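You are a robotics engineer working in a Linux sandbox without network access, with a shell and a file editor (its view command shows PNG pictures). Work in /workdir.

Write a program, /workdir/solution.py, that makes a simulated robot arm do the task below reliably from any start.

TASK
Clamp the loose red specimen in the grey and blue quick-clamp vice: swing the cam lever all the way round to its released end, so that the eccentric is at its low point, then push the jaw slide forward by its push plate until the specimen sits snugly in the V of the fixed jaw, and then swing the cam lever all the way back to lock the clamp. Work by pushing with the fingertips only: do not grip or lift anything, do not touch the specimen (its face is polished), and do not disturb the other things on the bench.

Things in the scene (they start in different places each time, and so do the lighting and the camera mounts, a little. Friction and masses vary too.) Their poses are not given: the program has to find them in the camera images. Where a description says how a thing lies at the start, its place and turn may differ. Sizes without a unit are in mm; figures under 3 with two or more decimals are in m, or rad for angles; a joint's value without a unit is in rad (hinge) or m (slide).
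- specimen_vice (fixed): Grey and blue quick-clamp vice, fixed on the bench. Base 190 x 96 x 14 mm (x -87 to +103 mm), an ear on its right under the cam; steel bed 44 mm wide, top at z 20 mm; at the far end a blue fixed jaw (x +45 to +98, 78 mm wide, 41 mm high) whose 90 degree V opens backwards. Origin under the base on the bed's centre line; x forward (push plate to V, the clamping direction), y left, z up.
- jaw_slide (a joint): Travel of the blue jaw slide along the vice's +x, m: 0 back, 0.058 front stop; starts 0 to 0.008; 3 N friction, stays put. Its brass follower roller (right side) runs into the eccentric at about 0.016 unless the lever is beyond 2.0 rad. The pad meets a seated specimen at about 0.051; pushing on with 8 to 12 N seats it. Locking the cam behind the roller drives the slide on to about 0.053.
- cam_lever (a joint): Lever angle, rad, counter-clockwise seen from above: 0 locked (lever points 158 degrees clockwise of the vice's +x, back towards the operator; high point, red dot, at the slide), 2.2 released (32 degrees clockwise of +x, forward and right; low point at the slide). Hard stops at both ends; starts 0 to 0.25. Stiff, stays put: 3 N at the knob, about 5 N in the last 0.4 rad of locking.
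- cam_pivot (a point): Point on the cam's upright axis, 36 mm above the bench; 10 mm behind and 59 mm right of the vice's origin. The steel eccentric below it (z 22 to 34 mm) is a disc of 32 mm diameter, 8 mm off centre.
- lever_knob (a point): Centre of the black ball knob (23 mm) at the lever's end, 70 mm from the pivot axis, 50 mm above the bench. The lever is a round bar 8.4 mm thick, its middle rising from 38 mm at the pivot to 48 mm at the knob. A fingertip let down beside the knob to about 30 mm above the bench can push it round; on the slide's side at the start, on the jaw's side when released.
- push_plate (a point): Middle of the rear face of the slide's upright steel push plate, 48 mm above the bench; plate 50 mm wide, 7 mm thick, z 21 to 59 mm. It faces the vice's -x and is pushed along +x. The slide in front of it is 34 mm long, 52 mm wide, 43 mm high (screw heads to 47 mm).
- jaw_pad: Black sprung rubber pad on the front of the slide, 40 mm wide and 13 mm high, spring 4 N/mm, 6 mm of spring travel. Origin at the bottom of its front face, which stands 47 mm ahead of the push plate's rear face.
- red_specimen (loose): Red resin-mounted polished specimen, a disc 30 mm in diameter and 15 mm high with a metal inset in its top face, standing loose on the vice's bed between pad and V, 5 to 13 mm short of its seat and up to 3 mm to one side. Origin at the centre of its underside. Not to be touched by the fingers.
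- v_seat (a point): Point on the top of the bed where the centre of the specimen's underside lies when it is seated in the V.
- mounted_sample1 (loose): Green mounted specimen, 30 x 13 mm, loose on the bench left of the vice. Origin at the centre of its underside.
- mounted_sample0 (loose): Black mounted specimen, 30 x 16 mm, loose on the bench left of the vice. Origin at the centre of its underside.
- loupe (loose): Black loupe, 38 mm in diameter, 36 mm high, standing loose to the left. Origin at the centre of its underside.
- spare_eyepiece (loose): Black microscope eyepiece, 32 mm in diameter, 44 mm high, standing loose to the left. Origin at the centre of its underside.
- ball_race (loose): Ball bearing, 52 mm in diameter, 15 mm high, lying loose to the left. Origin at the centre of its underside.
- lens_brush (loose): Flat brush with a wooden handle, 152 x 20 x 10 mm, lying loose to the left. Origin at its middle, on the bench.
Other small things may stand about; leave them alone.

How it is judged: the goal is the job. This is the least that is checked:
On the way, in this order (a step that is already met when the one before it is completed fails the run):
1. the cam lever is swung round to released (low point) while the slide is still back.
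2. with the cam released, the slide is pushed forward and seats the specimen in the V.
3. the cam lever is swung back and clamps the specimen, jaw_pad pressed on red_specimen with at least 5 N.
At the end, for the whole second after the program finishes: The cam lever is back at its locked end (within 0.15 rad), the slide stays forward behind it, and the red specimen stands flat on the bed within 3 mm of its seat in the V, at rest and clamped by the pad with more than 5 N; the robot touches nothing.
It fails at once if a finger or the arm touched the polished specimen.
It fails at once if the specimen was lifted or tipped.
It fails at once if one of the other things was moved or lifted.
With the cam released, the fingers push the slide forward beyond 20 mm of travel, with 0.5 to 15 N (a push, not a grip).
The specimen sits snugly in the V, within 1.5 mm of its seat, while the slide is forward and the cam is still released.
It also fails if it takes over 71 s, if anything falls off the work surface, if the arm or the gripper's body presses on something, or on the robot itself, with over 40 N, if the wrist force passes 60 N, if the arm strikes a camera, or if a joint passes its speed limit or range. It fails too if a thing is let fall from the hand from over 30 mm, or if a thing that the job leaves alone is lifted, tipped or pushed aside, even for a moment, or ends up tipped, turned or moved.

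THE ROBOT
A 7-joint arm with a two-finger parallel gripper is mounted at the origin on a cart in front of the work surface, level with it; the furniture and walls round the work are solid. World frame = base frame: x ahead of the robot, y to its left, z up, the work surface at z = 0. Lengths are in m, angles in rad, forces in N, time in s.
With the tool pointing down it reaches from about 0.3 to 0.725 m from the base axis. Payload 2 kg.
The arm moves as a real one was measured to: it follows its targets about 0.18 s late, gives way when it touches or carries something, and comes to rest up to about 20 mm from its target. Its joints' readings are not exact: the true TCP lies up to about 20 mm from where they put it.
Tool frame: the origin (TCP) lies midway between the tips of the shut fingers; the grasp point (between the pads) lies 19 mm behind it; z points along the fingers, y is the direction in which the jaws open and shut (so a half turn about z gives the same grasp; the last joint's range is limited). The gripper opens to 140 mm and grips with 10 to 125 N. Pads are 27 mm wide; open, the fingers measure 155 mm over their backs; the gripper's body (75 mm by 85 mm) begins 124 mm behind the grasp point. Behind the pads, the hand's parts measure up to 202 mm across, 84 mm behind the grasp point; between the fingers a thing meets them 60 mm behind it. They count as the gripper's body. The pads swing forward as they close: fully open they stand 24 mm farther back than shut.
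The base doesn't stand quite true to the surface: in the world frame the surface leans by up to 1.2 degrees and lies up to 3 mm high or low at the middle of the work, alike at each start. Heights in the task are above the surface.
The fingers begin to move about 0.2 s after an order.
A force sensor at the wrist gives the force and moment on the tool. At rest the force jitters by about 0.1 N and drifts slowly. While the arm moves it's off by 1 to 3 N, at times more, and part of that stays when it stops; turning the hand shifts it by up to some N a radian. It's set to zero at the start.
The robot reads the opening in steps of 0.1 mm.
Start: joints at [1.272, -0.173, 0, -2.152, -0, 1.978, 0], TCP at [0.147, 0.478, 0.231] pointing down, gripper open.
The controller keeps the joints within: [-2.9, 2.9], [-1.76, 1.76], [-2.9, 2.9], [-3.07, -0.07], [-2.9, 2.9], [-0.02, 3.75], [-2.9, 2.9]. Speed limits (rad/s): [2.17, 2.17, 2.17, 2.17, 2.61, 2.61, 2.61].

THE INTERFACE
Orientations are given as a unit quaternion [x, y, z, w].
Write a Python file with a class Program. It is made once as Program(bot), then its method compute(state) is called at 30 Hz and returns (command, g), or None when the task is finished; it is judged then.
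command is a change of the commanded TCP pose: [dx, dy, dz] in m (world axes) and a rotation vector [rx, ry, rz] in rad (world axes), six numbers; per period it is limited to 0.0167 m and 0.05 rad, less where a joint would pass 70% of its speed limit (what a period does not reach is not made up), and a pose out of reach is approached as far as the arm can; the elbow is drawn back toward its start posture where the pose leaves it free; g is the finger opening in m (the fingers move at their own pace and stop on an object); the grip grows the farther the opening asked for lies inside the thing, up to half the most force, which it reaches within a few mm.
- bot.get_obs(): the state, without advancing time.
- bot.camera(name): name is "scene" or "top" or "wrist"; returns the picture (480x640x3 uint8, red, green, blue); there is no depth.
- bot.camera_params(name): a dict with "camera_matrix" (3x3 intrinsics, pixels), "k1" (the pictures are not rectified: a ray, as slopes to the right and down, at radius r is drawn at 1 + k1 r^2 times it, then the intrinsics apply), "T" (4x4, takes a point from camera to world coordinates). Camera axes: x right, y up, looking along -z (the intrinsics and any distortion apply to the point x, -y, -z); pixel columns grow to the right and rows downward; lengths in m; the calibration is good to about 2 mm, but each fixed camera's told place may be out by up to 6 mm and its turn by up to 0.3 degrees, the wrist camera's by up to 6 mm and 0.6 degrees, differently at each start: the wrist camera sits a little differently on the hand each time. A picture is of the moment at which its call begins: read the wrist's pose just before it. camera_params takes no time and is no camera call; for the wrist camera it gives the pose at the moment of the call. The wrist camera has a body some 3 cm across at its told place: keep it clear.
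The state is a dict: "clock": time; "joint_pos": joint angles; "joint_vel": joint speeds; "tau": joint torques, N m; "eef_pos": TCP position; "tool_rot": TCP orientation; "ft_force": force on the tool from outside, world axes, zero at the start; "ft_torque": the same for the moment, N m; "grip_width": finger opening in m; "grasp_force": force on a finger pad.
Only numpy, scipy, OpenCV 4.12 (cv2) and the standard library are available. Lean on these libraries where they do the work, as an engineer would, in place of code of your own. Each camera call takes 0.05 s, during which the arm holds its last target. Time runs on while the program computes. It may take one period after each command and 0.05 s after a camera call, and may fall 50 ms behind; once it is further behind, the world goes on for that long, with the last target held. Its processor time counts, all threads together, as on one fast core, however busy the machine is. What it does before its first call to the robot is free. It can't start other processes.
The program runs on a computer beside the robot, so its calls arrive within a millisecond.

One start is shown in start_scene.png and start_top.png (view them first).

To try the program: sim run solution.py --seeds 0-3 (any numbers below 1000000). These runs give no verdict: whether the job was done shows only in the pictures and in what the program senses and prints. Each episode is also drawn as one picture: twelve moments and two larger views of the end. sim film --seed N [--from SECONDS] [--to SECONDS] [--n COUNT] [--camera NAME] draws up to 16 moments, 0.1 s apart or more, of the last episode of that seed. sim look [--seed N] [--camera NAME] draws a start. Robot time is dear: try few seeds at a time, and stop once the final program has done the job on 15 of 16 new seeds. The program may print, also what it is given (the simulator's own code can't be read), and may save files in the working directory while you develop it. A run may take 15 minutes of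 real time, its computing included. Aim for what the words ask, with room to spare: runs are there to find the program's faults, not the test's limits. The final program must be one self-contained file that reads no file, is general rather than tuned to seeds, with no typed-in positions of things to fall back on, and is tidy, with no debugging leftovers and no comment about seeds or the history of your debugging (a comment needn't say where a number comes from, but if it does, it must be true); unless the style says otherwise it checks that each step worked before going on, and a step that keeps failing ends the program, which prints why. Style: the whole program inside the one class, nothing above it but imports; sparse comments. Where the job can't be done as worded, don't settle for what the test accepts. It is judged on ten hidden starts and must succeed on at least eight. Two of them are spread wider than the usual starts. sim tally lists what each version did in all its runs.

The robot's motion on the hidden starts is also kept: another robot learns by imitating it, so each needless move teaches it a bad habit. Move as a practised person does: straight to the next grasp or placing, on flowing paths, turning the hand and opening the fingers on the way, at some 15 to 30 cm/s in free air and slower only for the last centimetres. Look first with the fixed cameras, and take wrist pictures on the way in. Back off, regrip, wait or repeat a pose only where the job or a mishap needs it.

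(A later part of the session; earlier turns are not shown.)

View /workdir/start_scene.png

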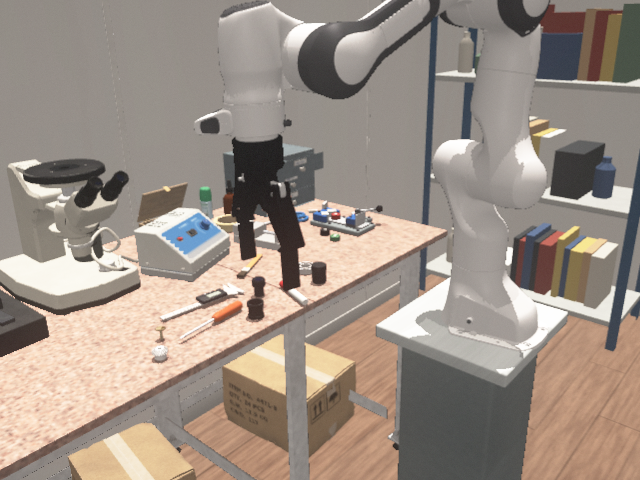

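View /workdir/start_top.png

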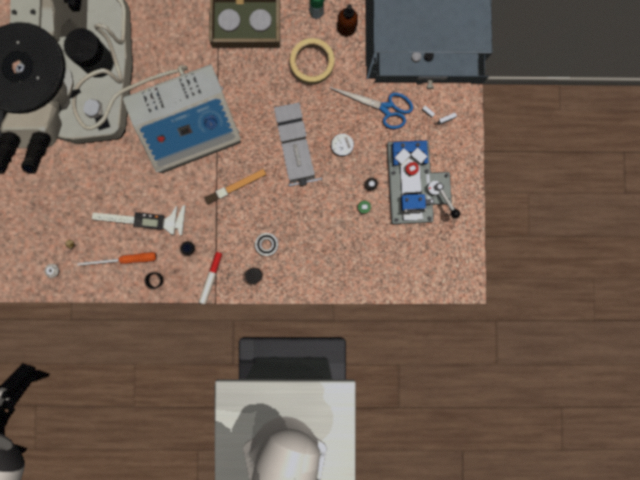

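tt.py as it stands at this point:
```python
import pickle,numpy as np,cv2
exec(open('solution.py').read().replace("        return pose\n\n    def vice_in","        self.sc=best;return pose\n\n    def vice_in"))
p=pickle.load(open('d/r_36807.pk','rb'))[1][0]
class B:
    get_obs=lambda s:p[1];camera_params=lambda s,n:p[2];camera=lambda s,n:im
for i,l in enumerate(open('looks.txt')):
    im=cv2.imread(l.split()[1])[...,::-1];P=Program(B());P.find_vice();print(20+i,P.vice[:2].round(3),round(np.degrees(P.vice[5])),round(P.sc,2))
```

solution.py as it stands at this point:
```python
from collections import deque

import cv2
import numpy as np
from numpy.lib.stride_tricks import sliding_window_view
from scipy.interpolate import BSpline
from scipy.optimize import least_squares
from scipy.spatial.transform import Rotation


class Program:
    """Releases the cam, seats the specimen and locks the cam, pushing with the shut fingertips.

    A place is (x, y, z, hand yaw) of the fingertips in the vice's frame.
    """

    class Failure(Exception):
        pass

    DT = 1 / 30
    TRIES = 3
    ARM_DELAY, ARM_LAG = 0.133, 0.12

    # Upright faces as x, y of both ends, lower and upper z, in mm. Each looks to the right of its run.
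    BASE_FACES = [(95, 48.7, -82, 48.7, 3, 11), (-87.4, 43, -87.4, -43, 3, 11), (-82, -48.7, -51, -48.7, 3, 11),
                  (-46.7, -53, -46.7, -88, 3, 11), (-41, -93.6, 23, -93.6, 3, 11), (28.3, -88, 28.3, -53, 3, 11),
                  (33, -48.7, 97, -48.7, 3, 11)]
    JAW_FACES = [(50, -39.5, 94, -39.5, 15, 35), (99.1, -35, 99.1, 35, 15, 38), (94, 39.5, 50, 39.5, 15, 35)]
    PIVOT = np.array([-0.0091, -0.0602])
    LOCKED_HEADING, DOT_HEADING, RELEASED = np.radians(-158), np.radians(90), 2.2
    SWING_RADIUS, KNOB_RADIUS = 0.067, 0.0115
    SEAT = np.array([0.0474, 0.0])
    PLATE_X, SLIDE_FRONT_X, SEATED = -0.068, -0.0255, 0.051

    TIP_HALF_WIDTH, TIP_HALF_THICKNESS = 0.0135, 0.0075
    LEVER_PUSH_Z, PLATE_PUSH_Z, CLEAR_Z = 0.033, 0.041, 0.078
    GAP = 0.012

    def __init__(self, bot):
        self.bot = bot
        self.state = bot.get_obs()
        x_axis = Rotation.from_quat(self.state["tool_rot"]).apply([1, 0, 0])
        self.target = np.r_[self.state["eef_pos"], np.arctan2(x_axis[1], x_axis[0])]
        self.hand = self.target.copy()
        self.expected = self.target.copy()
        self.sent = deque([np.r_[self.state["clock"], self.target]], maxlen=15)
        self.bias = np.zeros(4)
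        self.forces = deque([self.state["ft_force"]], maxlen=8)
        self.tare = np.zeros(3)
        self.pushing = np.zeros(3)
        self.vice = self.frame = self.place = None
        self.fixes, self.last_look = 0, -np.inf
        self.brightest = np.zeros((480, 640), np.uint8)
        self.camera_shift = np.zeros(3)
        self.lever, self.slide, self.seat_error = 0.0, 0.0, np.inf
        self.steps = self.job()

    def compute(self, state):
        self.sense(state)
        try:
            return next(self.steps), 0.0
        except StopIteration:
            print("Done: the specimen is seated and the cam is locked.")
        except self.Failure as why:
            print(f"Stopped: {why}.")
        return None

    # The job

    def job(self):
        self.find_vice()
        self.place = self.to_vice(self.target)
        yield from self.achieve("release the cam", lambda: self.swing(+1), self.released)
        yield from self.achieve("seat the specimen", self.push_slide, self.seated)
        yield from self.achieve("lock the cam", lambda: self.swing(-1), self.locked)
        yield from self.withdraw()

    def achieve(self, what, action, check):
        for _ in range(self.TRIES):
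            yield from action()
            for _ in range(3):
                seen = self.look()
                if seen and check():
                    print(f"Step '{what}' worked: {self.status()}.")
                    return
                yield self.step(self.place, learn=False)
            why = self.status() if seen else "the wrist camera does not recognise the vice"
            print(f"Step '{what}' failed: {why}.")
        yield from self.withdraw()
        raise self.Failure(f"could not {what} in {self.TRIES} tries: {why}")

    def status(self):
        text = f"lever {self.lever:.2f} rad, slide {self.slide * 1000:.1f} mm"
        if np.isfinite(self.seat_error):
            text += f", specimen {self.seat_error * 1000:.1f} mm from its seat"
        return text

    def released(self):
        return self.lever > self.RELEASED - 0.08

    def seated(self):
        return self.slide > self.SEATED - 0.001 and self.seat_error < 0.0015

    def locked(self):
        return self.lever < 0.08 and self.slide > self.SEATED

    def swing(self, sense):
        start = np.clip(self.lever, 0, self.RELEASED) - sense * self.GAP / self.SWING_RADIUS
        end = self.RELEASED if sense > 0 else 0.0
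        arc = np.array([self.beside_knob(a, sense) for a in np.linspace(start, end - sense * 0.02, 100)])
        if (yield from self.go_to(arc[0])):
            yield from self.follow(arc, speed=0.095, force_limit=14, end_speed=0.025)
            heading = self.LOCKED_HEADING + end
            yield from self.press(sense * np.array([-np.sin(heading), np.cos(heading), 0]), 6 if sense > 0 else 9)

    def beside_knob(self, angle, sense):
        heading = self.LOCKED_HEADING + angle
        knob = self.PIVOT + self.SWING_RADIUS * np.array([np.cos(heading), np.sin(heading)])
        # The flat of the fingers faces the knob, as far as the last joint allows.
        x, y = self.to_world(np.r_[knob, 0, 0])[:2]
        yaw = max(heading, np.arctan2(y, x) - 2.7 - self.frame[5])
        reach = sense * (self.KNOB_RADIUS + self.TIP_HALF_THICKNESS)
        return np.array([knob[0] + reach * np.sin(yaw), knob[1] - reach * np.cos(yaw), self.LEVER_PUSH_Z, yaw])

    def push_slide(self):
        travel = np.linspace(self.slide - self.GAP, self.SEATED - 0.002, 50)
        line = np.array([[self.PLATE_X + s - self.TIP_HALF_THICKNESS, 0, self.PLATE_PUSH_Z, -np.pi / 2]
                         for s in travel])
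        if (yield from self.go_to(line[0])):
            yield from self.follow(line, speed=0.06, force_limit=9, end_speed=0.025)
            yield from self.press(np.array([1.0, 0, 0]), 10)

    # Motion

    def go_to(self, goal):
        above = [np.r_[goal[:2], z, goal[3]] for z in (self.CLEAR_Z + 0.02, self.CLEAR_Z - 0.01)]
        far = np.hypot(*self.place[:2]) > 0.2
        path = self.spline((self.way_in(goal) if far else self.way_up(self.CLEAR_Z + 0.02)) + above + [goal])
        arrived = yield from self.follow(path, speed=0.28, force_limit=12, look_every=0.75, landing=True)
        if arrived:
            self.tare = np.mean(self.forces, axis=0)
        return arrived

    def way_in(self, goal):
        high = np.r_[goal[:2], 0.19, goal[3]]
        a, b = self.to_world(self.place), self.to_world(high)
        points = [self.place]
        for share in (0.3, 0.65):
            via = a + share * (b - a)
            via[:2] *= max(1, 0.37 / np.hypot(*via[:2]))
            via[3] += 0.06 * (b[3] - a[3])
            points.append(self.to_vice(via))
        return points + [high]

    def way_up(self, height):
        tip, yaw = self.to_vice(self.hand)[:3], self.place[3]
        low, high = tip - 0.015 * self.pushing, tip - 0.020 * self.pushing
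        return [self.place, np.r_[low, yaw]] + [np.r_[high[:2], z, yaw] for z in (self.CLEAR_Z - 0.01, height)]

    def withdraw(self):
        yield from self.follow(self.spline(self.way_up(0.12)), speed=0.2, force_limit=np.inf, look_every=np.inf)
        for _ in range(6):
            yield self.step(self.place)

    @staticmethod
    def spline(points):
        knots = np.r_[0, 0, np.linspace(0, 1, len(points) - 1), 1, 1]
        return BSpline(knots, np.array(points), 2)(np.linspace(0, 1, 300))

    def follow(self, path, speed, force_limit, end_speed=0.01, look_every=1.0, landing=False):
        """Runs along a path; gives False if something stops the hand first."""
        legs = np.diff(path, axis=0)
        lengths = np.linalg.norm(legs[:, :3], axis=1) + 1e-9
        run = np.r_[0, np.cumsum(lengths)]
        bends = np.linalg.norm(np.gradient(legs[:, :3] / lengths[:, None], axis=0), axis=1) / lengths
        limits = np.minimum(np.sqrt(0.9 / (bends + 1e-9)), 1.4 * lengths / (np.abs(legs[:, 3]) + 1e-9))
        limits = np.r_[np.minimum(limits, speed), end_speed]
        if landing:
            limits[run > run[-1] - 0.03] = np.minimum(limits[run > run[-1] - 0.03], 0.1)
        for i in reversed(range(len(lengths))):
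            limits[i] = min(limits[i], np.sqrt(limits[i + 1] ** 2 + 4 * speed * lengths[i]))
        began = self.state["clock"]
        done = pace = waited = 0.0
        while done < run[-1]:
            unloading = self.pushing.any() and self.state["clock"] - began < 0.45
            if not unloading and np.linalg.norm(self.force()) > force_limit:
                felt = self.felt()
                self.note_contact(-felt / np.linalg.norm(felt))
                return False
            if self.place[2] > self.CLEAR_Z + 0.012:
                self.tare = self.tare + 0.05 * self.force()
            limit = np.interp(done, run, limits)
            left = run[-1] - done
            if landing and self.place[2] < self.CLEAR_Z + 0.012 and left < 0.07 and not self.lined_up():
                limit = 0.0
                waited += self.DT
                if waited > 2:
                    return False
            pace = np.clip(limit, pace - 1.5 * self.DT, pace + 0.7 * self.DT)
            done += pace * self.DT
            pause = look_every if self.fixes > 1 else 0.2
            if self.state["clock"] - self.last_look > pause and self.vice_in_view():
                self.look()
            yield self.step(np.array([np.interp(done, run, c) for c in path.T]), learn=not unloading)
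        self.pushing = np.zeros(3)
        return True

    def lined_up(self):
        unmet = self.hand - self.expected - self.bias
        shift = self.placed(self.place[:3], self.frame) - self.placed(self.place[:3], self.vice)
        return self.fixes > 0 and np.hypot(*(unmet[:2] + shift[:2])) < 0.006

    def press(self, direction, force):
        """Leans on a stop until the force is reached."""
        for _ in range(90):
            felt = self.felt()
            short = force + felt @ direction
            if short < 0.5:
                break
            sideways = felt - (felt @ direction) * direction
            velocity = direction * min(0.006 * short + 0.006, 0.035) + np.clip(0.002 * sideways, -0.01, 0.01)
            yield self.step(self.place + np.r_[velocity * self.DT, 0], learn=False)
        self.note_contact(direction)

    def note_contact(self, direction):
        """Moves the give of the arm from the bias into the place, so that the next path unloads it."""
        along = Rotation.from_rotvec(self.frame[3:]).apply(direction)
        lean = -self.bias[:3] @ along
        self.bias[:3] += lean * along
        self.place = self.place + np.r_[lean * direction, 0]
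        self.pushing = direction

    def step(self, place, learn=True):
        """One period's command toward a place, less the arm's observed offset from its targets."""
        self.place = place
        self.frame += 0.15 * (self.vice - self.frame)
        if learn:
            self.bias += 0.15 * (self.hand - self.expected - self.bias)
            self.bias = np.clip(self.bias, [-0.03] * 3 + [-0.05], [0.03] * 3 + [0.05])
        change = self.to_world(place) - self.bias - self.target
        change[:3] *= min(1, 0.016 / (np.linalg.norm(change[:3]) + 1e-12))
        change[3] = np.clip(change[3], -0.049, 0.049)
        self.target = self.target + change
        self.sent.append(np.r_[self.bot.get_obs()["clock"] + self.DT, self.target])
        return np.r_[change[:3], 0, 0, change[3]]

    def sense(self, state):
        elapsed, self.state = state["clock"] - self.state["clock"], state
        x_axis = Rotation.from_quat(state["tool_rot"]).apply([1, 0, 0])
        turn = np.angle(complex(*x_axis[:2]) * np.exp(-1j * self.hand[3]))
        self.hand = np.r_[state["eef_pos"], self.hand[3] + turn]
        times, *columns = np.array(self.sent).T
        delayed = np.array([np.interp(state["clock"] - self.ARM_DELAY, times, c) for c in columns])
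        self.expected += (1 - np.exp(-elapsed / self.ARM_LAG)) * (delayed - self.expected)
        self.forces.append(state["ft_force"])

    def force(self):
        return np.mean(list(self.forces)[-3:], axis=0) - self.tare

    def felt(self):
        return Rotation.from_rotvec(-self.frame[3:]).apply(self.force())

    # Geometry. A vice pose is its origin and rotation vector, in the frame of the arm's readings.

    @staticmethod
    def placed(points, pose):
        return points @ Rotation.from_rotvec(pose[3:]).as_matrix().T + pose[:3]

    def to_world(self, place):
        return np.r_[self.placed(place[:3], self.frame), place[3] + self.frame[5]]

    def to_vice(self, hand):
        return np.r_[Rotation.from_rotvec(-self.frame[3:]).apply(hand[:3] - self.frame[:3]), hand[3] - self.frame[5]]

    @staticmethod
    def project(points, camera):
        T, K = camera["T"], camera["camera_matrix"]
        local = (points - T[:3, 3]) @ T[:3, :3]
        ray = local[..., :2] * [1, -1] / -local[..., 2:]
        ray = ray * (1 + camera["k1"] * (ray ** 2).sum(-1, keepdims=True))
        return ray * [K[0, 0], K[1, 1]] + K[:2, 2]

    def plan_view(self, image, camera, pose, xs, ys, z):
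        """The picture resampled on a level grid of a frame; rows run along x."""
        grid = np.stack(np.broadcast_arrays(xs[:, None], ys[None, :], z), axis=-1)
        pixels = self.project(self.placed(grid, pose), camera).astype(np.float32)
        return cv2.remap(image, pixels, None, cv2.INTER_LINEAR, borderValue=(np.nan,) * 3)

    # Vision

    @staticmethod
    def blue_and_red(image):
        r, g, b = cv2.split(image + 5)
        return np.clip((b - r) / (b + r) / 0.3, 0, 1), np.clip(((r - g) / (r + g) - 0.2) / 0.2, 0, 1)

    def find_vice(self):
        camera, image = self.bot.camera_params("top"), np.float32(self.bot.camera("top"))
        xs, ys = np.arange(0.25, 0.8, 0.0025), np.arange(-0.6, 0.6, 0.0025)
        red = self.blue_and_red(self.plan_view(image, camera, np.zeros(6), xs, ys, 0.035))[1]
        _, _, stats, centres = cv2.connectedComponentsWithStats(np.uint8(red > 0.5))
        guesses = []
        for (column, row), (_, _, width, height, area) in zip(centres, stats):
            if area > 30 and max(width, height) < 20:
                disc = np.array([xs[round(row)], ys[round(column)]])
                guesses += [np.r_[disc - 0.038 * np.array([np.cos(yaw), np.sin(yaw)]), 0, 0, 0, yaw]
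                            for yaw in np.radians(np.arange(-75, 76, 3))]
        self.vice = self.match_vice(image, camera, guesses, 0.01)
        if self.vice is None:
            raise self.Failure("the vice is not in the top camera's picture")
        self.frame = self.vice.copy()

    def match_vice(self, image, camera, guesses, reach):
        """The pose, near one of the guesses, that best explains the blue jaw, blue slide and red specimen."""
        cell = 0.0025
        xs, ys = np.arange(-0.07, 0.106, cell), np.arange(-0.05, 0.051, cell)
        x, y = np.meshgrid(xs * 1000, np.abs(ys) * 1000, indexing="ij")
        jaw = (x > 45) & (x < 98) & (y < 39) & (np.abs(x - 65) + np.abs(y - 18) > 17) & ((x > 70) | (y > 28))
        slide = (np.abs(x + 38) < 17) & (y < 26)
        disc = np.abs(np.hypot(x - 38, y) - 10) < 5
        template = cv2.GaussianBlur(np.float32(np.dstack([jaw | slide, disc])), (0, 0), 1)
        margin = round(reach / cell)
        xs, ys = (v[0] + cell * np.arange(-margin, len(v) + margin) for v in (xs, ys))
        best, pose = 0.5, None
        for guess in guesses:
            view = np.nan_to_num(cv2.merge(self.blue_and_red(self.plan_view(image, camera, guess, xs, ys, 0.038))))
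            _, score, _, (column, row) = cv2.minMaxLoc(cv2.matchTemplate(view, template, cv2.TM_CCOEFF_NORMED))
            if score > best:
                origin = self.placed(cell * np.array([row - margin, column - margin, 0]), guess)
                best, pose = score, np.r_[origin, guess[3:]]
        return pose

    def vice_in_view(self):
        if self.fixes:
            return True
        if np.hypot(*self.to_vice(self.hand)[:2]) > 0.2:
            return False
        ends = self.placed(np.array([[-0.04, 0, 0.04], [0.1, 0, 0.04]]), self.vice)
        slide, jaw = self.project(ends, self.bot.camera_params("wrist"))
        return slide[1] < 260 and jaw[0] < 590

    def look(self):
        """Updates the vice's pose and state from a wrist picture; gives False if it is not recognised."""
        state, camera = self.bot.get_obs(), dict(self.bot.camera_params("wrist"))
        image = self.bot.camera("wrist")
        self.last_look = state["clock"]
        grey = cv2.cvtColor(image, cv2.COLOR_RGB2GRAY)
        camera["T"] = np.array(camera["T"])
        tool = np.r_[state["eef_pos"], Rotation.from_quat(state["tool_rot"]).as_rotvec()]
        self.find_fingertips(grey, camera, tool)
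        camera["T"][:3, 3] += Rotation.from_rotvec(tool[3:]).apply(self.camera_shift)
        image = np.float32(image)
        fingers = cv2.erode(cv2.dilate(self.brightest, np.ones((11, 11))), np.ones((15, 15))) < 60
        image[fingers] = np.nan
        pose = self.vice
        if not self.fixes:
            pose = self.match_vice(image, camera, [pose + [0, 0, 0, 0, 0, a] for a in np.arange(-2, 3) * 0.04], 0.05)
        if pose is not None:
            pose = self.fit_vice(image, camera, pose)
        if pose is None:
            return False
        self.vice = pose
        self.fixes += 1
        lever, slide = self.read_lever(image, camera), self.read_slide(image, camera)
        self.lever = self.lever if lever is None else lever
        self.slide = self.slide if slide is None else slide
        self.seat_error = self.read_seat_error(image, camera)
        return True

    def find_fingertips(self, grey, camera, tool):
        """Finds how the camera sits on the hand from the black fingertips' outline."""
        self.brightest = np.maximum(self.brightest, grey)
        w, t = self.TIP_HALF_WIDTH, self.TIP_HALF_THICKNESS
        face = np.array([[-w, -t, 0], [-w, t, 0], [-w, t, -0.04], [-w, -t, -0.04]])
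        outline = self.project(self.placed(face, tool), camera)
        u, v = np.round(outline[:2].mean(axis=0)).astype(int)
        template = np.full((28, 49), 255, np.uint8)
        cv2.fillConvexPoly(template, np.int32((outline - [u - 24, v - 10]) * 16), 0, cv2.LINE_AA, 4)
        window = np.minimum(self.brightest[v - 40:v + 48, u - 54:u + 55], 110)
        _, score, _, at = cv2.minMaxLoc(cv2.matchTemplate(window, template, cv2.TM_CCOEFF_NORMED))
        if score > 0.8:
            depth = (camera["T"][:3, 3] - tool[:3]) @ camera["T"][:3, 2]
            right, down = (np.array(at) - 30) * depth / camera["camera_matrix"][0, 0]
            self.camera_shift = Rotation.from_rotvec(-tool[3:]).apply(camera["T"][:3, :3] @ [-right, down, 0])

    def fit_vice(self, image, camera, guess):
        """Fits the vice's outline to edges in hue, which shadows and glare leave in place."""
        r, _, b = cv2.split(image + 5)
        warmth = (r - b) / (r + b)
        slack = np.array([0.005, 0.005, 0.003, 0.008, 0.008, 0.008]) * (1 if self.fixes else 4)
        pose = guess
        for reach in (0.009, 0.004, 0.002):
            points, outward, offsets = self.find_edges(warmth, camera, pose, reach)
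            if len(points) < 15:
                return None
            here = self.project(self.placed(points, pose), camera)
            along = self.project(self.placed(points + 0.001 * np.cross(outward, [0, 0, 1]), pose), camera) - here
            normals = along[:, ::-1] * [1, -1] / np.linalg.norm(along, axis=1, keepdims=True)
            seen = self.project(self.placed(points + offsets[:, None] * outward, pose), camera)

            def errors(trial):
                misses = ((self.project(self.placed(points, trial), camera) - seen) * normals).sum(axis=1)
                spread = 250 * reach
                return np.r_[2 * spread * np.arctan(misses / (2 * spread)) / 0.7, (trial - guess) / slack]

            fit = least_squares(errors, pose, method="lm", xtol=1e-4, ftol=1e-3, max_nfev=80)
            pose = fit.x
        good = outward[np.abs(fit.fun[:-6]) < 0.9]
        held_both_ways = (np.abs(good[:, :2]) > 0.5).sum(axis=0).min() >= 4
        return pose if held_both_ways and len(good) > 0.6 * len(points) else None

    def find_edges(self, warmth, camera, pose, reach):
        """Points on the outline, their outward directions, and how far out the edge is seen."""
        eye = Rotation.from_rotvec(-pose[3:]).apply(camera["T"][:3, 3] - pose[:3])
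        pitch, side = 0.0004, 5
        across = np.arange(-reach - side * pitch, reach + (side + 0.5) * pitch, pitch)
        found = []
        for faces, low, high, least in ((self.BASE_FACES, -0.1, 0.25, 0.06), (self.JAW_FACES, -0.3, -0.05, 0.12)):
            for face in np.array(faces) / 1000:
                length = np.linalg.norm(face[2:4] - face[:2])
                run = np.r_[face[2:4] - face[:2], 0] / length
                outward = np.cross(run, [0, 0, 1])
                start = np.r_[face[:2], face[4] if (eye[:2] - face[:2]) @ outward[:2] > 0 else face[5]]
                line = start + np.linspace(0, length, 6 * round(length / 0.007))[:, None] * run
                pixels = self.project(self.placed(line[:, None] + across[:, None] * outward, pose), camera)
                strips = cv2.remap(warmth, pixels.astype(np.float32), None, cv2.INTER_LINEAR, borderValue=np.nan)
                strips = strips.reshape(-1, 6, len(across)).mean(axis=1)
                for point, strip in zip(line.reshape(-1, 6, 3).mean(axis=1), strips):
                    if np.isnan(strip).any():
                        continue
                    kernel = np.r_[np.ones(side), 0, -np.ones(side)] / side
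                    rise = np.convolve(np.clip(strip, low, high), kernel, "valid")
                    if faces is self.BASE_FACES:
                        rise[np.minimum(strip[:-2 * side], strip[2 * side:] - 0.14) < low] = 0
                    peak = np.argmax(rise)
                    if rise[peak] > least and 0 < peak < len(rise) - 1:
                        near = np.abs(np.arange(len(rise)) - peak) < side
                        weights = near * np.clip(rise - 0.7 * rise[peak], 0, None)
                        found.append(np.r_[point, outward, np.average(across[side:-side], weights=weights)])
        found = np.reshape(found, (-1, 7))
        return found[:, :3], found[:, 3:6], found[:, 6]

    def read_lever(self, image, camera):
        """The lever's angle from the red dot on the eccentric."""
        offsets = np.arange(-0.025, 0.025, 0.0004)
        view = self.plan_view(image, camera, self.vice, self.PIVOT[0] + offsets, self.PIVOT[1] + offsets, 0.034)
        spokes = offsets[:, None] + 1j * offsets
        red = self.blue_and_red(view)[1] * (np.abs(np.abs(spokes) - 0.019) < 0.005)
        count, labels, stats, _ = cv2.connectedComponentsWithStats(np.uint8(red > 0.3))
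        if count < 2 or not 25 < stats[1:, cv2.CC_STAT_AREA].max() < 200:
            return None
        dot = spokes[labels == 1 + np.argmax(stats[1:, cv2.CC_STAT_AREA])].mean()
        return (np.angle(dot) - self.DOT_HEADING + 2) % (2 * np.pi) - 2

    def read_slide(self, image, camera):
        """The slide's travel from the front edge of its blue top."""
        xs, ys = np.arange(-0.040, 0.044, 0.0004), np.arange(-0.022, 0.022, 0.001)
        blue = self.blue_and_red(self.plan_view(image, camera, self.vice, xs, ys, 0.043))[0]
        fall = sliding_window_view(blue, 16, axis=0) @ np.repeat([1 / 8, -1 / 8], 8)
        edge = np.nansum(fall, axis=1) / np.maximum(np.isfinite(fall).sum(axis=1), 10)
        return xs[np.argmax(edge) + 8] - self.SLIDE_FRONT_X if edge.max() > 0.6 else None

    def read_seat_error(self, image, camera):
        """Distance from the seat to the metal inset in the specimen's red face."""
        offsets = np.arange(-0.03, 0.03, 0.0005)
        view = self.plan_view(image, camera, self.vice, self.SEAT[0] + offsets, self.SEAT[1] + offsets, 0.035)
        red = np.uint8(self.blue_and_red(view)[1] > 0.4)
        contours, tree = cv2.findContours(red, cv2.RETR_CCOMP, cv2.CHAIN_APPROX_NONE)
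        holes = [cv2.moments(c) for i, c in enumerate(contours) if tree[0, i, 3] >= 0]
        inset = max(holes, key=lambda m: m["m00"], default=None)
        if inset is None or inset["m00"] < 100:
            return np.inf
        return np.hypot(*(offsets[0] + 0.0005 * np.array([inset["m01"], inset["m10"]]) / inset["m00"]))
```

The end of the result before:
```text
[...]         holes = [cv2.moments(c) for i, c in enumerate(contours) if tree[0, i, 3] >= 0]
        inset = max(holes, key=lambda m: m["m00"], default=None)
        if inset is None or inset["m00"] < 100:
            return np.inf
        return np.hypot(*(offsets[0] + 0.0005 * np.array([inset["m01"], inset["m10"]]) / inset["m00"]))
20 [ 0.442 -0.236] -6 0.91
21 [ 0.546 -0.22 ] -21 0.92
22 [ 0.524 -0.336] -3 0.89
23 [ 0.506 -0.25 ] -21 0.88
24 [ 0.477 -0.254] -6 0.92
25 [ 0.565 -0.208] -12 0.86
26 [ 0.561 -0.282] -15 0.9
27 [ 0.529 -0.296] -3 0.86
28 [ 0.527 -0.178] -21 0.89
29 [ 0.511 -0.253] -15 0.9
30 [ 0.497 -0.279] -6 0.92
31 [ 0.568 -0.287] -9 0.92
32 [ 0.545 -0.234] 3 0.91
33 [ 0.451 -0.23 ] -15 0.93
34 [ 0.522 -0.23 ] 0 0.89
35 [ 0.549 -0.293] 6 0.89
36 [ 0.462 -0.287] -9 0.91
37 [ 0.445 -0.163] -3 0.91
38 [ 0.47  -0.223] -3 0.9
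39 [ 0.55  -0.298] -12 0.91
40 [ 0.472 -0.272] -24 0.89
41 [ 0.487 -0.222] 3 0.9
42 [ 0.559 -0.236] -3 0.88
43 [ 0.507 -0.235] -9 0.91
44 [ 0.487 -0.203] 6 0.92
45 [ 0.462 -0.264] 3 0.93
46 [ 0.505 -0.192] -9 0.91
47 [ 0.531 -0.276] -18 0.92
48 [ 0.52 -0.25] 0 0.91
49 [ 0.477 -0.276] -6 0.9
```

```bash
cd /workdir; cat solution.py wrap.txt | sed 's/- 2.7 -/- 2.3 -/' > devA.py; sim run devA.py --seeds 28
cat solution.py wrap.txt | sed "s/        s.ph='go';r=yield/        s.k=getattr(s,'k',0)+1\n        if s.k==3: g=np.r_[49,-96,g[2:]*1e3]\/1e3\n        s.ph='go';r=yield/" > devB.py; sim run devB.py --seeds 37; python3 mar.py $(ls -t d/r_*|head -2)
```

```text
seed 28: ran (18.79 s, 0.07 s of it while the program computed)
  peaks (forces smoothed over 0.04 s; joint_speed as a share of its limit): {'wrist_N': 10.68, 'joint_speed': 0.62}
  printed:
    press 6.3-6.9 [-4.9 -2.7  1.4] [  37.6 -110.8   31.7]
    Step 'release the cam' worked: lever 2.20 rad, slide 1.1 mm, specimen 13.0 mm from its seat.
        release the cam lever 2.20 slide 1.1 [0. 0.] 13.0
    press 10.3-11.3 [-9.   3.3  3. ] [-23.3  -1.1  41.9]
    Step 'seat the specimen' worked: lever 2.20 rad, slide 51.9 mm, specimen 0.6 mm from its seat.
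        seat the specimen lever 2.20 slide 51.9 [0. 0.] 0.6
    press 15.7-16.2 [-2.7 -8.7 -0.2] [ -64.5 -101.8   33.1]
    Step 'lock the cam' worked: lever 0.00 rad, slide 52.7 mm.
        lock the cam lever 0.00 slide 52.7 [0. 0.] inf
    Done: the specimen is seated and the cam is locked.
    d/r_6482.pk vice [ 536.7 -209.3   -1.9  -17.1    0.2 -390.9] shift [ 2.2 -3.9 -0.5] looks 15 bad 0
seed 28 drawn, picture: /workdir/pics/film_15_28.png
1 run
seed 37: ran (20.6 s, 0.07 s of it while the program computed)
  peaks (forces smoothed over 0.04 s; joint_speed as a share of its limit): {'wrist_N': 20.82, 'joint_speed': 0.57}
  printed:
    press 6.3-7.0 [-2.7 -4.8  1.8] [  39.8 -111.8   32.9]
    Step 'release the cam' worked: lever 2.20 rad, slide -1.7 mm, specimen 10.6 mm from its seat.
        release the cam lever 2.20 slide -1.7 [0. 0.] 10.6
    press 10.5-11.4 [-9.6  0.1  3.4] [-23.8   0.8  41.4]
    Step 'seat the specimen' worked: lever 2.20 rad, slide 51.9 mm, specimen 0.5 mm from its seat.
        seat the specimen lever 2.20 slide 51.9 [0. 0.] 0.5
    go_to failed 13.6167
    Step 'lock the cam' failed: lever 2.20 rad, slide 51.1 mm, specimen 0.2 mm from its seat.
    press 17.5-18.0 [ 0.5 -8.9 -0.9] [ -70.3 -103.8   33.5]
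    Step 'lock the cam' worked: lever 0.00 rad, slide 52.7 mm.
        lock the cam lever 0.00 slide 52.7 [0. 0.] inf
    Done: the specimen is seated and the cam is locked.
    d/r_39930.pk vice [ 474.3 -170.1   -4.4  -17.2    4.2  -23. ] shift [-1.6 -3.3  0.4] looks 20 bad 0
seed 37 drawn, picture: /workdir/pics/film_16_37.png
1 run
Traceback (most recent call last):
  File "/workdir/mar.py", line 18, in <module>
    out.append('r %.0f..%.0f z %.0f..%.0f F%.1f'%(r.min(),r.max(),h[10:,2].min(),h[10:,2].max(),np.linalg.norm(F,axis=1).max()))
                                                                  ~~~~~~~~~~~~^^
ValueError: zero-size array to reduction operation minimum which has no identity
```

```bash
cd /workdir; sim run solution.py --seeds 1000-1007
```

```text
seed 1000: ran (18.99 s, 0.09 s of it while the program computed)
  peaks (forces smoothed over 0.04 s; joint_speed as a share of its limit): {'wrist_N': 10.17, 'joint_speed': 0.62}
  printed:
    Step 'release the cam' worked: lever 2.20 rad, slide -0.9 mm, specimen 9.2 mm from its seat.
    Step 'seat the specimen' worked: lever 2.20 rad, slide 51.5 mm, specimen 0.5 mm from its seat.
    Step 'lock the cam' worked: lever 0.00 rad, slide 53.1 mm.
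    Done: the specimen is seated and the cam is locked.
seed 1001: ran (19.12 s, 0.09 s of it while the program computed)
  peaks (forces smoothed over 0.04 s; joint_speed as a share of its limit): {'wrist_N': 10.8, 'joint_speed': 0.58}
  printed:
    Step 'release the cam' worked: lever 2.20 rad, slide 4.7 mm, specimen 6.8 mm from its seat.
    Step 'seat the specimen' worked: lever 2.20 rad, slide 51.9 mm, specimen 0.4 mm from its seat.
    Step 'lock the cam' worked: lever -0.01 rad, slide 53.1 mm.
    Done: the specimen is seated and the cam is locked.
seed 1002: ran (19.06 s, 0.09 s of it while the program computed)
  peaks (forces smoothed over 0.04 s; joint_speed as a share of its limit): {'wrist_N': 10.39, 'joint_speed': 0.55}
  printed:
    Step 'release the cam' worked: lever 2.19 rad, slide -0.1 mm, specimen 10.0 mm from its seat.
    Step 'seat the specimen' worked: lever 2.19 rad, slide 51.9 mm, specimen 0.5 mm from its seat.
    Step 'lock the cam' worked: lever -0.01 rad, slide 53.1 mm.
    Done: the specimen is seated and the cam is locked.
seed 1003: ran (18.82 s, 0.09 s of it while the program computed)
  peaks (forces smoothed over 0.04 s; joint_speed as a share of its limit): {'wrist_N': 10.54, 'joint_speed': 0.56}
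  printed:
    Step 'release the cam' worked: lever 2.20 rad, slide 2.7 mm, specimen 7.3 mm from its seat.
    Step 'seat the specimen' worked: lever 2.20 rad, slide 51.9 mm, specimen 0.4 mm from its seat.
    Step 'lock the cam' worked: lever -0.00 rad, slide 53.1 mm.
    Done: the specimen is seated and the cam is locked.
seed 1004: ran (19.4 s, 0.08 s of it while the program computed)
  peaks (forces smoothed over 0.04 s; joint_speed as a share of its limit): {'wrist_N': 10.46, 'joint_speed': 0.57}
  printed:
    Step 'release the cam' worked: lever 2.20 rad, slide 3.1 mm, specimen 8.7 mm from its seat.
    Step 'seat the specimen' worked: lever 2.20 rad, slide 52.3 mm, specimen 0.4 mm from its seat.
    Step 'lock the cam' worked: lever -0.01 rad, slide 53.1 mm.
    Done: the specimen is seated and the cam is locked.
seed 1005: ran (19.35 s, 0.08 s of it while the program computed)
  peaks (forces smoothed over 0.04 s; joint_speed as a share of its limit): {'wrist_N': 11.11, 'joint_speed': 0.56}
  printed:
    Step 'release the cam' worked: lever 2.20 rad, slide 1.5 mm, specimen 7.3 mm from its seat.
    Step 'seat the specimen' worked: lever 2.20 rad, slide 52.3 mm, specimen 0.4 mm from its seat.
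    Step 'lock the cam' worked: lever 0.00 rad, slide 52.7 mm.
    Done: the specimen is seated and the cam is locked.
seed 1006: ran (18.98 s, 0.08 s of it while the program computed)
  peaks (forces smoothed over 0.04 s; joint_speed as a share of its limit): {'wrist_N': 10.6, 'joint_speed': 0.59}
  printed:
    Step 'release the cam' worked: lever 2.20 rad, slide 2.3 mm, specimen 6.9 mm from its seat.
    Step 'seat the specimen' worked: lever 2.20 rad, slide 51.9 mm, specimen 0.5 mm from its seat.
    Step 'lock the cam' worked: lever 0.00 rad, slide 52.7 mm.
    Done: the specimen is seated and the cam is locked.
seed 1007: ran (1.35 s)
  peaks (forces smoothed over 0.04 s; joint_speed as a share of its limit): {'wrist_N': 0.07, 'joint_speed': 0.0}
  printed:
    Stopped: the vice is not in the top camera's picture.
seed 1000 drawn, picture: /workdir/pics/film_24_1000.png
seed 1001 drawn, picture: /workdir/pics/film_24_1001.png
seed 1002 drawn, picture: /workdir/pics/film_24_1002.png
seed 1003 drawn, picture: /workdir/pics/film_24_1003.png
seed 1004 drawn, picture: /workdir/pics/film_24_1004.png
seed 1005 drawn, picture: /workdir/pics/film_24_1005.png
seed 1006 drawn, picture: /workdir/pics/film_24_1006.png
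8 run
```

```bash
cd /workdir; sim look --seed 1007 --camera top > l7.txt; cat l7.txt; python3 -c "
import cv2,numpy as np
im=cv2.imread(open('l7.txt').read().split()[1]);cv2.imwrite('m.png',cv2.resize(im,None,fx=2,fy=2,interpolation=cv2.INTER_CUBIC))"
```

View /workdir/m.png

View /workdir/pics/film_24_1005.png

```text
picture: /workdir/pics/look_38.png
```

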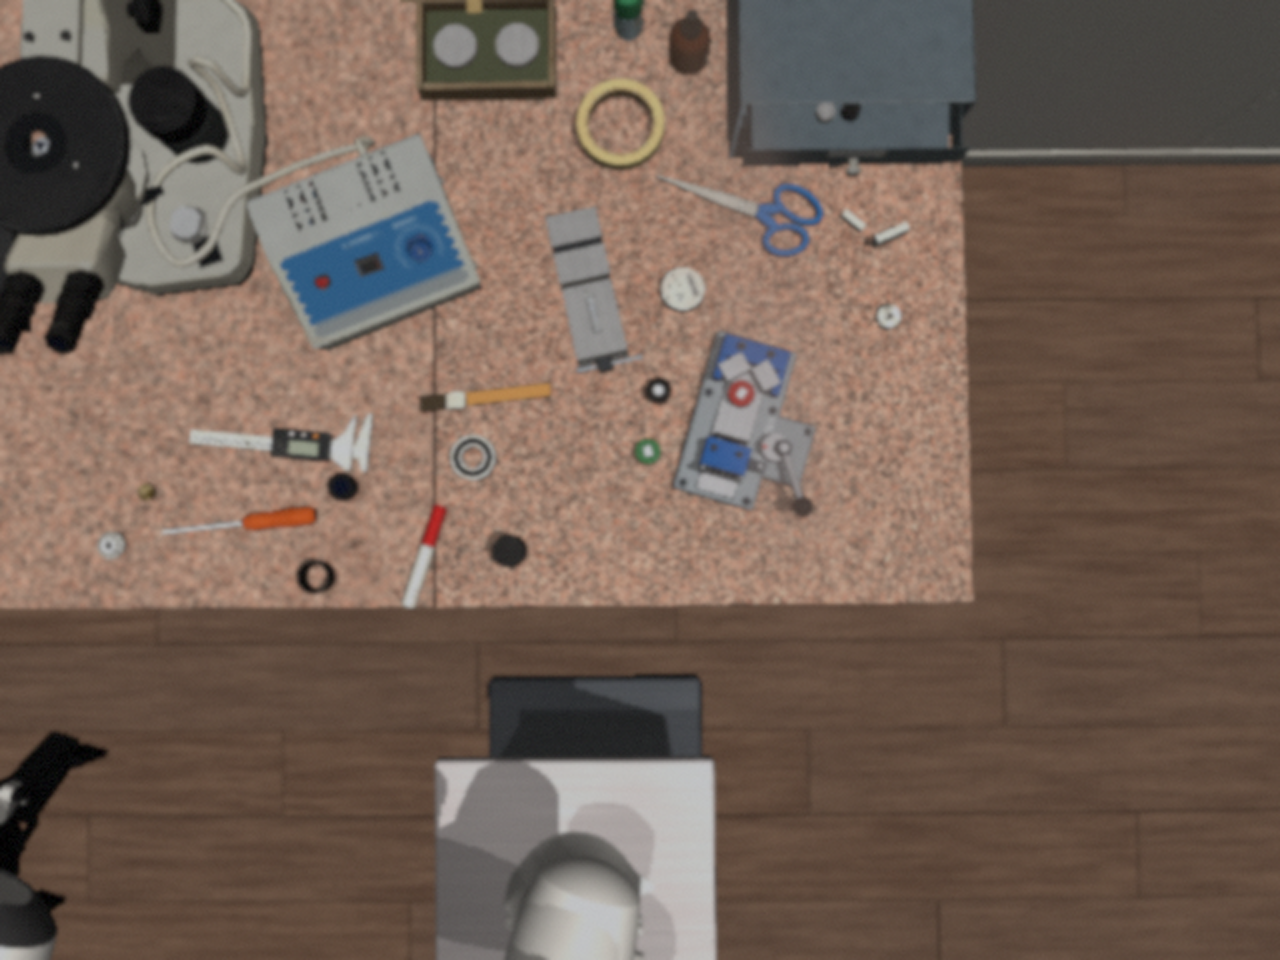

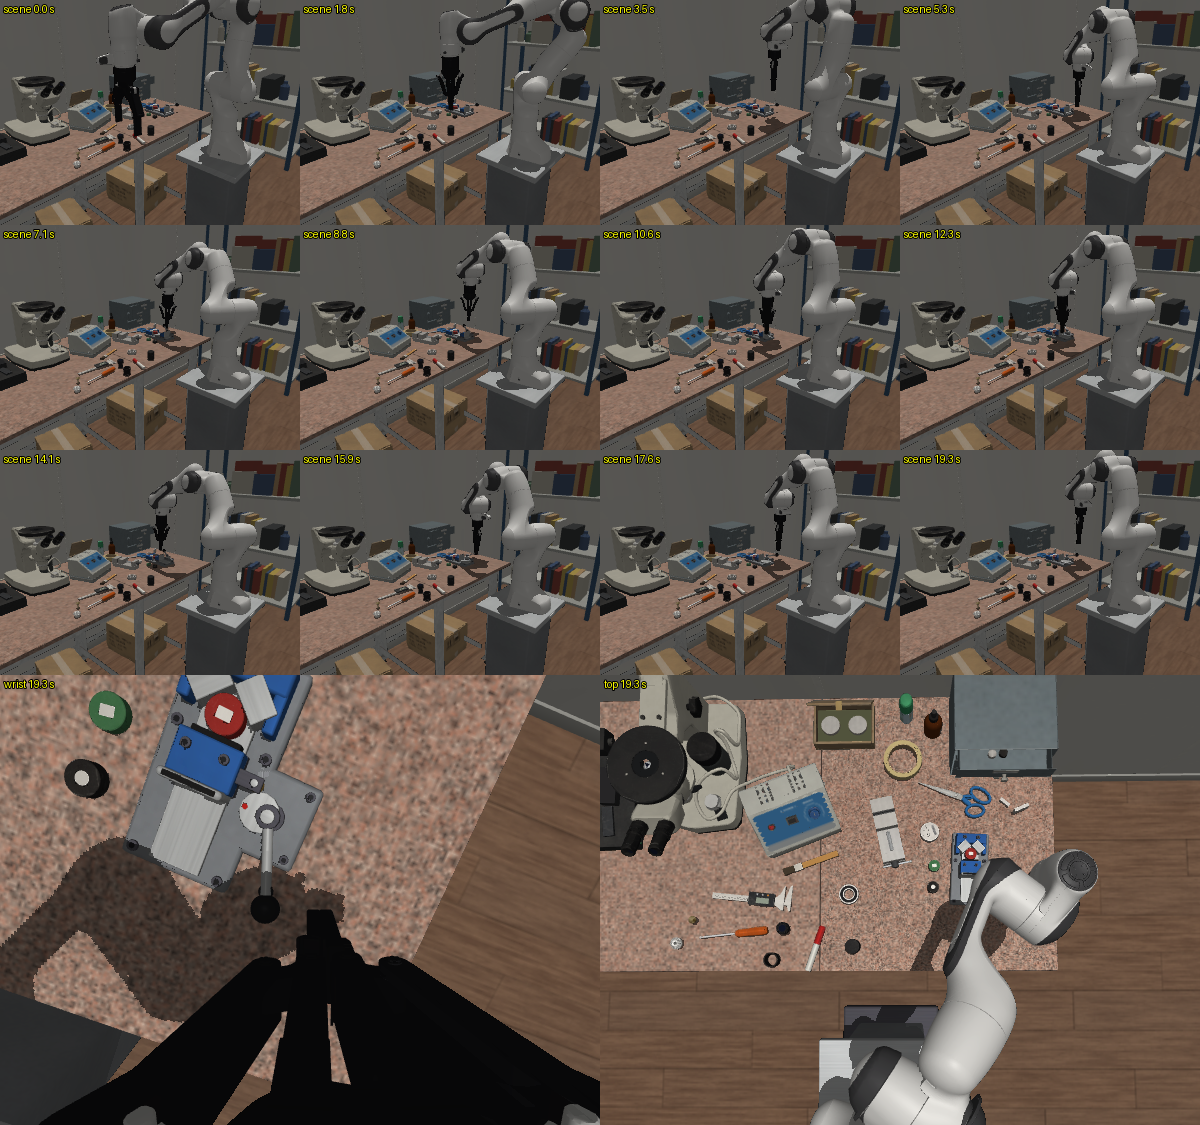

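```bash
cd /workdir; for s in $(seq 20 59); do sim look --seed $s --camera wrist; done > lw.txt; python3 -c "
import cv2,numpy as np
im=[cv2.resize(cv2.imread(l.split()[1]),(240,180),interpolation=cv2.INTER_AREA) for l in open('lw.txt')]
cv2.imwrite('m.png',np.vstack([np.hstack(im[i:i+8]) for i in range(0,40,8)]))
im=cv2.imread('pics/look_38.png')[...,::-1]
print(im[196,364:378],im[228,363],im[253,401],im[175,375])
"
```

View /workdir/m.png

```text
[[129  78  74]
 [143  69  65]
 [149  70  67]
 [156  95  91]
 [166 132 131]
 [178 164 164]
 [183 177 179]
 [183 177 178]
 [177 160 161]
 [166 129 128]
 [156  96  92]
 [152  82  78]
 [150  94  91]
 [149 120 120]] [ 59  93 148] [75 64 59] [ 83  99 140]
```

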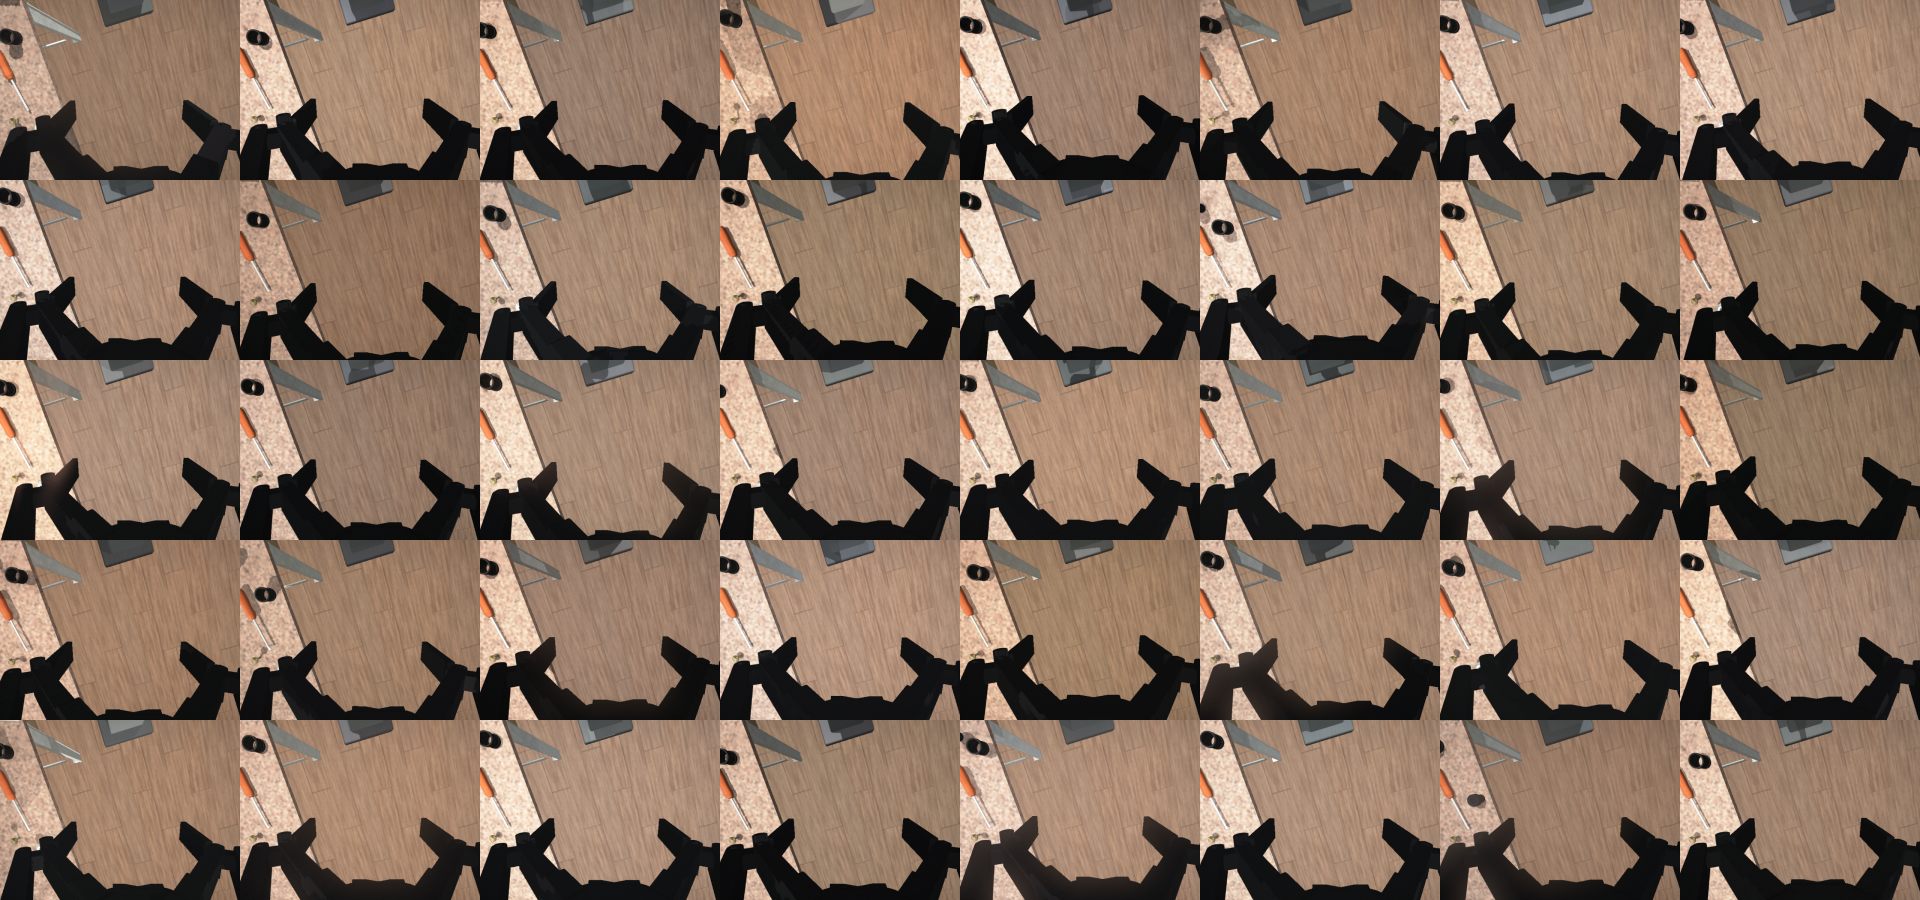

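```bash
cd /workdir; cp solution.py v1.py; python3 - <<'E'
s=open('solution.py').read()
def rep(a,b):
    global s
    assert s.count(a)==1,(a,s.count(a)); s=s.replace(a,b)
a=s.index("    @staticmethod\n    def blue_and_red");b=s.index("        self.vice = self.match_vice(image, camera, guesses")
s=s[:a]+'''    @staticmethod
    def blue_and_red(image):
        r, g, b = cv2.split(image + 5)
        return (b - g) / (b + g), (r - g) / (r + g)

    @staticmethod
    def stretched(values, low, high):
        """Scales two percentiles to 0 and 1, as haze on a lens weakens the colours."""
        known = values[np.isfinite(values)]
        low, high = np.percentile(known, [low, high]) if known.size else (0, 1)
        return np.clip((values - low) / max(high - low, 0.06), 0, 1)

    def find_vice(self):
        camera, image = self.bot.camera_params("top"), np.float32(self.bot.camera("top"))
        xs, ys = np.arange(0.25, 0.8, 0.0025), np.arange(-0.6, 0.6, 0.0025)
        blue, red = np.nan_to_num(self.blue_and_red(self.plan_view(image, camera, np.zeros(6), xs, ys, 0.035)))
        # Try the reddest spots that have blue around them.
        spots = cv2.GaussianBlur(red, (0, 0), 4) - cv2.GaussianBlur(red, (0, 0), 9)
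        spots *= np.maximum(cv2.blur(blue, (41, 41)) - np.median(blue), 0)
        spots[spots < cv2.dilate(spots, np.ones((21, 21)))] = 0
        rows, columns = np.unravel_index(np.argsort(spots, axis=None)[-3:], spots.shape)
        guesses = [np.array([x - 0.038 * np.cos(yaw), y - 0.038 * np.sin(yaw), 0, 0, 0, yaw])
                   for x, y in zip(xs[rows], ys[columns]) for yaw in np.radians(np.arange(-72, 73, 4))]
'''+s[b:]
rep("""            view = np.nan_to_num(cv2.merge(self.blue_and_red(self.plan_view(image, camera, guess, xs, ys, 0.038))))
""","""            blue, red = self.blue_and_red(self.plan_view(image, camera, guess, xs, ys, 0.038))
            view = np.nan_to_num(np.float32(np.dstack([self.stretched(blue, 80, 97), self.stretched(red, 90, 99.3)])))
""")
rep("""        window = np.minimum(self.brightest[v - 40:v + 48, u - 54:u + 55], 110)
""","""        window = self.brightest[v - 40:v + 48, u - 54:u + 55]
        window = np.minimum(window, np.uint8(min(np.percentile(window, 3) + 60, 255)))
""")
rep("(self.BASE_FACES, -0.1, 0.25, 0.06), (self.JAW_FACES, -0.3, -0.05, 0.12)","(self.BASE_FACES, -0.12, 0.25, 0.035), (self.JAW_FACES, -0.3, -0.05, 0.1)")
a=s.index("        red = self.blue_and_red(view)[1] * (np.abs");b=s.index("        if count < 2")
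s=s[:a]+'''        red = np.where(np.abs(np.abs(spokes) - 0.020) < 0.005, self.blue_and_red(view)[1], np.nan)
        count, labels, stats, _ = cv2.connectedComponentsWithStats(np.uint8(self.stretched(red, 50, 99.7) > 0.6))
'''+s[b:]
rep("""        blue = self.blue_and_red(self.plan_view(image, camera, self.vice, xs, ys, 0.043))[0]
        fall = sliding_window_view(blue, 16""","""        blue = self.blue_and_red(self.plan_view(image, camera, self.vice, xs, ys, 0.043))[0]
        fall = sliding_window_view(self.stretched(blue, 30, 90), 16""")
rep("if edge.max() > 0.6","if edge.max() > 0.5")
rep("np.uint8(self.blue_and_red(view)[1] > 0.4)","np.uint8(self.stretched(self.blue_and_red(view)[1], 60, 92) > 0.45)")
open('solution.py','w').write(s)
E
cat > stress.py <<'E'
import pickle,sys,glob,time,numpy as np,cv2
exec(open(sys.argv[1]).read().replace("        return pose\n\n    def vice_in","        self.sc=best;return pose\n\n    def vice_in"))
np.set_printoptions(precision=2,suppress=True,linewidth=170)
A=float(sys.argv[2]);rng=np.random.default_rng(0);Y,X=np.mgrid[:480,:640]
class Bot:
    def get_obs(s):return s.p[1]
    def camera_params(s,n):return s.p[2]
    def camera(s,n):
        im=s.p[3]*1.
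        if s.h is None: return s.p[3]
        a,tint=s.h[n];col=np.percentile(im.reshape(-1,3)[::50],70,axis=0)
        return np.clip((im*(1-a)+a*col)*tint,0,255).astype(np.uint8)
def haze(c,r):
    t=rng.uniform(-.07,.07);return (A*np.exp(-((X-c[0])**2+(Y-c[1])**2)/(2*r*r)))[...,None],np.array([1+t,1,1-t])*rng.uniform(.75,1.05)
def run(pics,h):
    b=Bot();b.h=h;b.p=pics[0];P=Program(b);t=time.process_time()
    try:P.find_vice()
    except Program.Failure: return None,None
    top=np.r_[P.vice,P.sc,time.process_time()-t];o=[]
    for p in pics[1:]:
        b.p=p;ok=P.look();o.append(np.r_[ok,P.placed(np.array([0,-.05,.03]),P.vice)*1e3,P.lever,P.slide*1e3,min(P.seat_error*1e3,99)])
    return top,np.array(o)
for f in ['36807','11956','19753','36056','6482','39930','21663','36923']:
    log,pics,looks=pickle.load(open('d/r_%s.pk'%f,'rb'));t0,r0=run(pics,None)
    ch=[i for i,l in enumerate(looks) if l[6]=='check'][:3]
    print(f,'top %.2f %.2fs'%(t0[6],t0[7]),'bad',int((1-r0[:,0]).sum()),r0[ch,4:].tolist().__repr__()[:0],r0[ch,4:].ravel())
    for k in range(4):
        t,r=run(pics,{'top':haze(rng.uniform([340,170],[440,250]),90),'wrist':haze(rng.uniform([250,60],[520,300]),rng.uniform(70,160))})
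        if t is None: print('   TOP FAIL');continue
        d=np.abs(r-r0)
        print('    top %.2f %.0fmm'%(t[6],np.linalg.norm(t[:2]-t0[:2])*1e3),'bad',np.nonzero(1-r[:,0])[0],'pos',d[:,1:4].max(0),'lev %.2f %.2f sl %.1f %.1f %.1f seat %.1f'%(d[ch[0],4],d[ch[2],4],*d[ch,5],r[ch[1],6]))
E
python3 stress.py solution.py 0.45; echo "x pics/look_38.png" >> looks.txt; python3 tt.py | awk '{printf "%s:%s ",$1,$NF}'
```

```text
36807 top 0.93 0.16s bad 0  [ 2.2   3.1   8.18  2.2  51.9   0.48  0.01 52.7  99.  ]
   TOP FAIL
   TOP FAIL
   TOP FAIL
   TOP FAIL
11956 top 0.90 0.15s bad 0  [ 2.21  1.5  13.    3.17 51.9   0.37 -0.   53.1  99.  ]
   TOP FAIL
   TOP FAIL
   TOP FAIL
   TOP FAIL
19753 top 0.91 0.16s bad 0  [ 2.2   5.1   5.43  2.2  51.9   0.41 -0.   53.1  99.  ]
   TOP FAIL
   TOP FAIL
   TOP FAIL
   TOP FAIL
36056 top 0.91 0.15s bad 0  [ 2.2  -0.5  11.32  2.82 52.3   0.51 -0.01 53.1  99.  ]
   TOP FAIL
   TOP FAIL
   TOP FAIL
   TOP FAIL
6482 top 0.89 0.15s bad 0  [ 2.2   1.1  13.    2.84 51.9   0.53  0.01 52.7  99.  ]
   TOP FAIL
   TOP FAIL
   TOP FAIL
   TOP FAIL
20:0.9 21:0.91 22:0.89 23:0.9 
Traceback (most recent call last):
  File "/workdir/stress.py", line 26, in <module>
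    print(f,'top %.2f %.2fs'%(t0[6],t0[7]),'bad',int((1-r0[:,0]).sum()),r0[ch,4:].tolist().__repr__()[:0],r0[ch,4:].ravel())
                              ~~^^^
TypeError: 'NoneType' object is not subscriptable
Traceback (most recent call last):
  File "/workdir/tt.py", line 7, in <module>
    im=cv2.imread(l.split()[1])[...,::-1];P=Program(B());P.find_vice();print(20+i,P.vice[:2].round(3),round(np.degrees(P.vice[5])),round(P.sc,2))
                                                         ~~~~~~~~~~~^^
  File "<string>", line 316, in find_vice
Program.Failure: the vice is not in the top camera's picture
```

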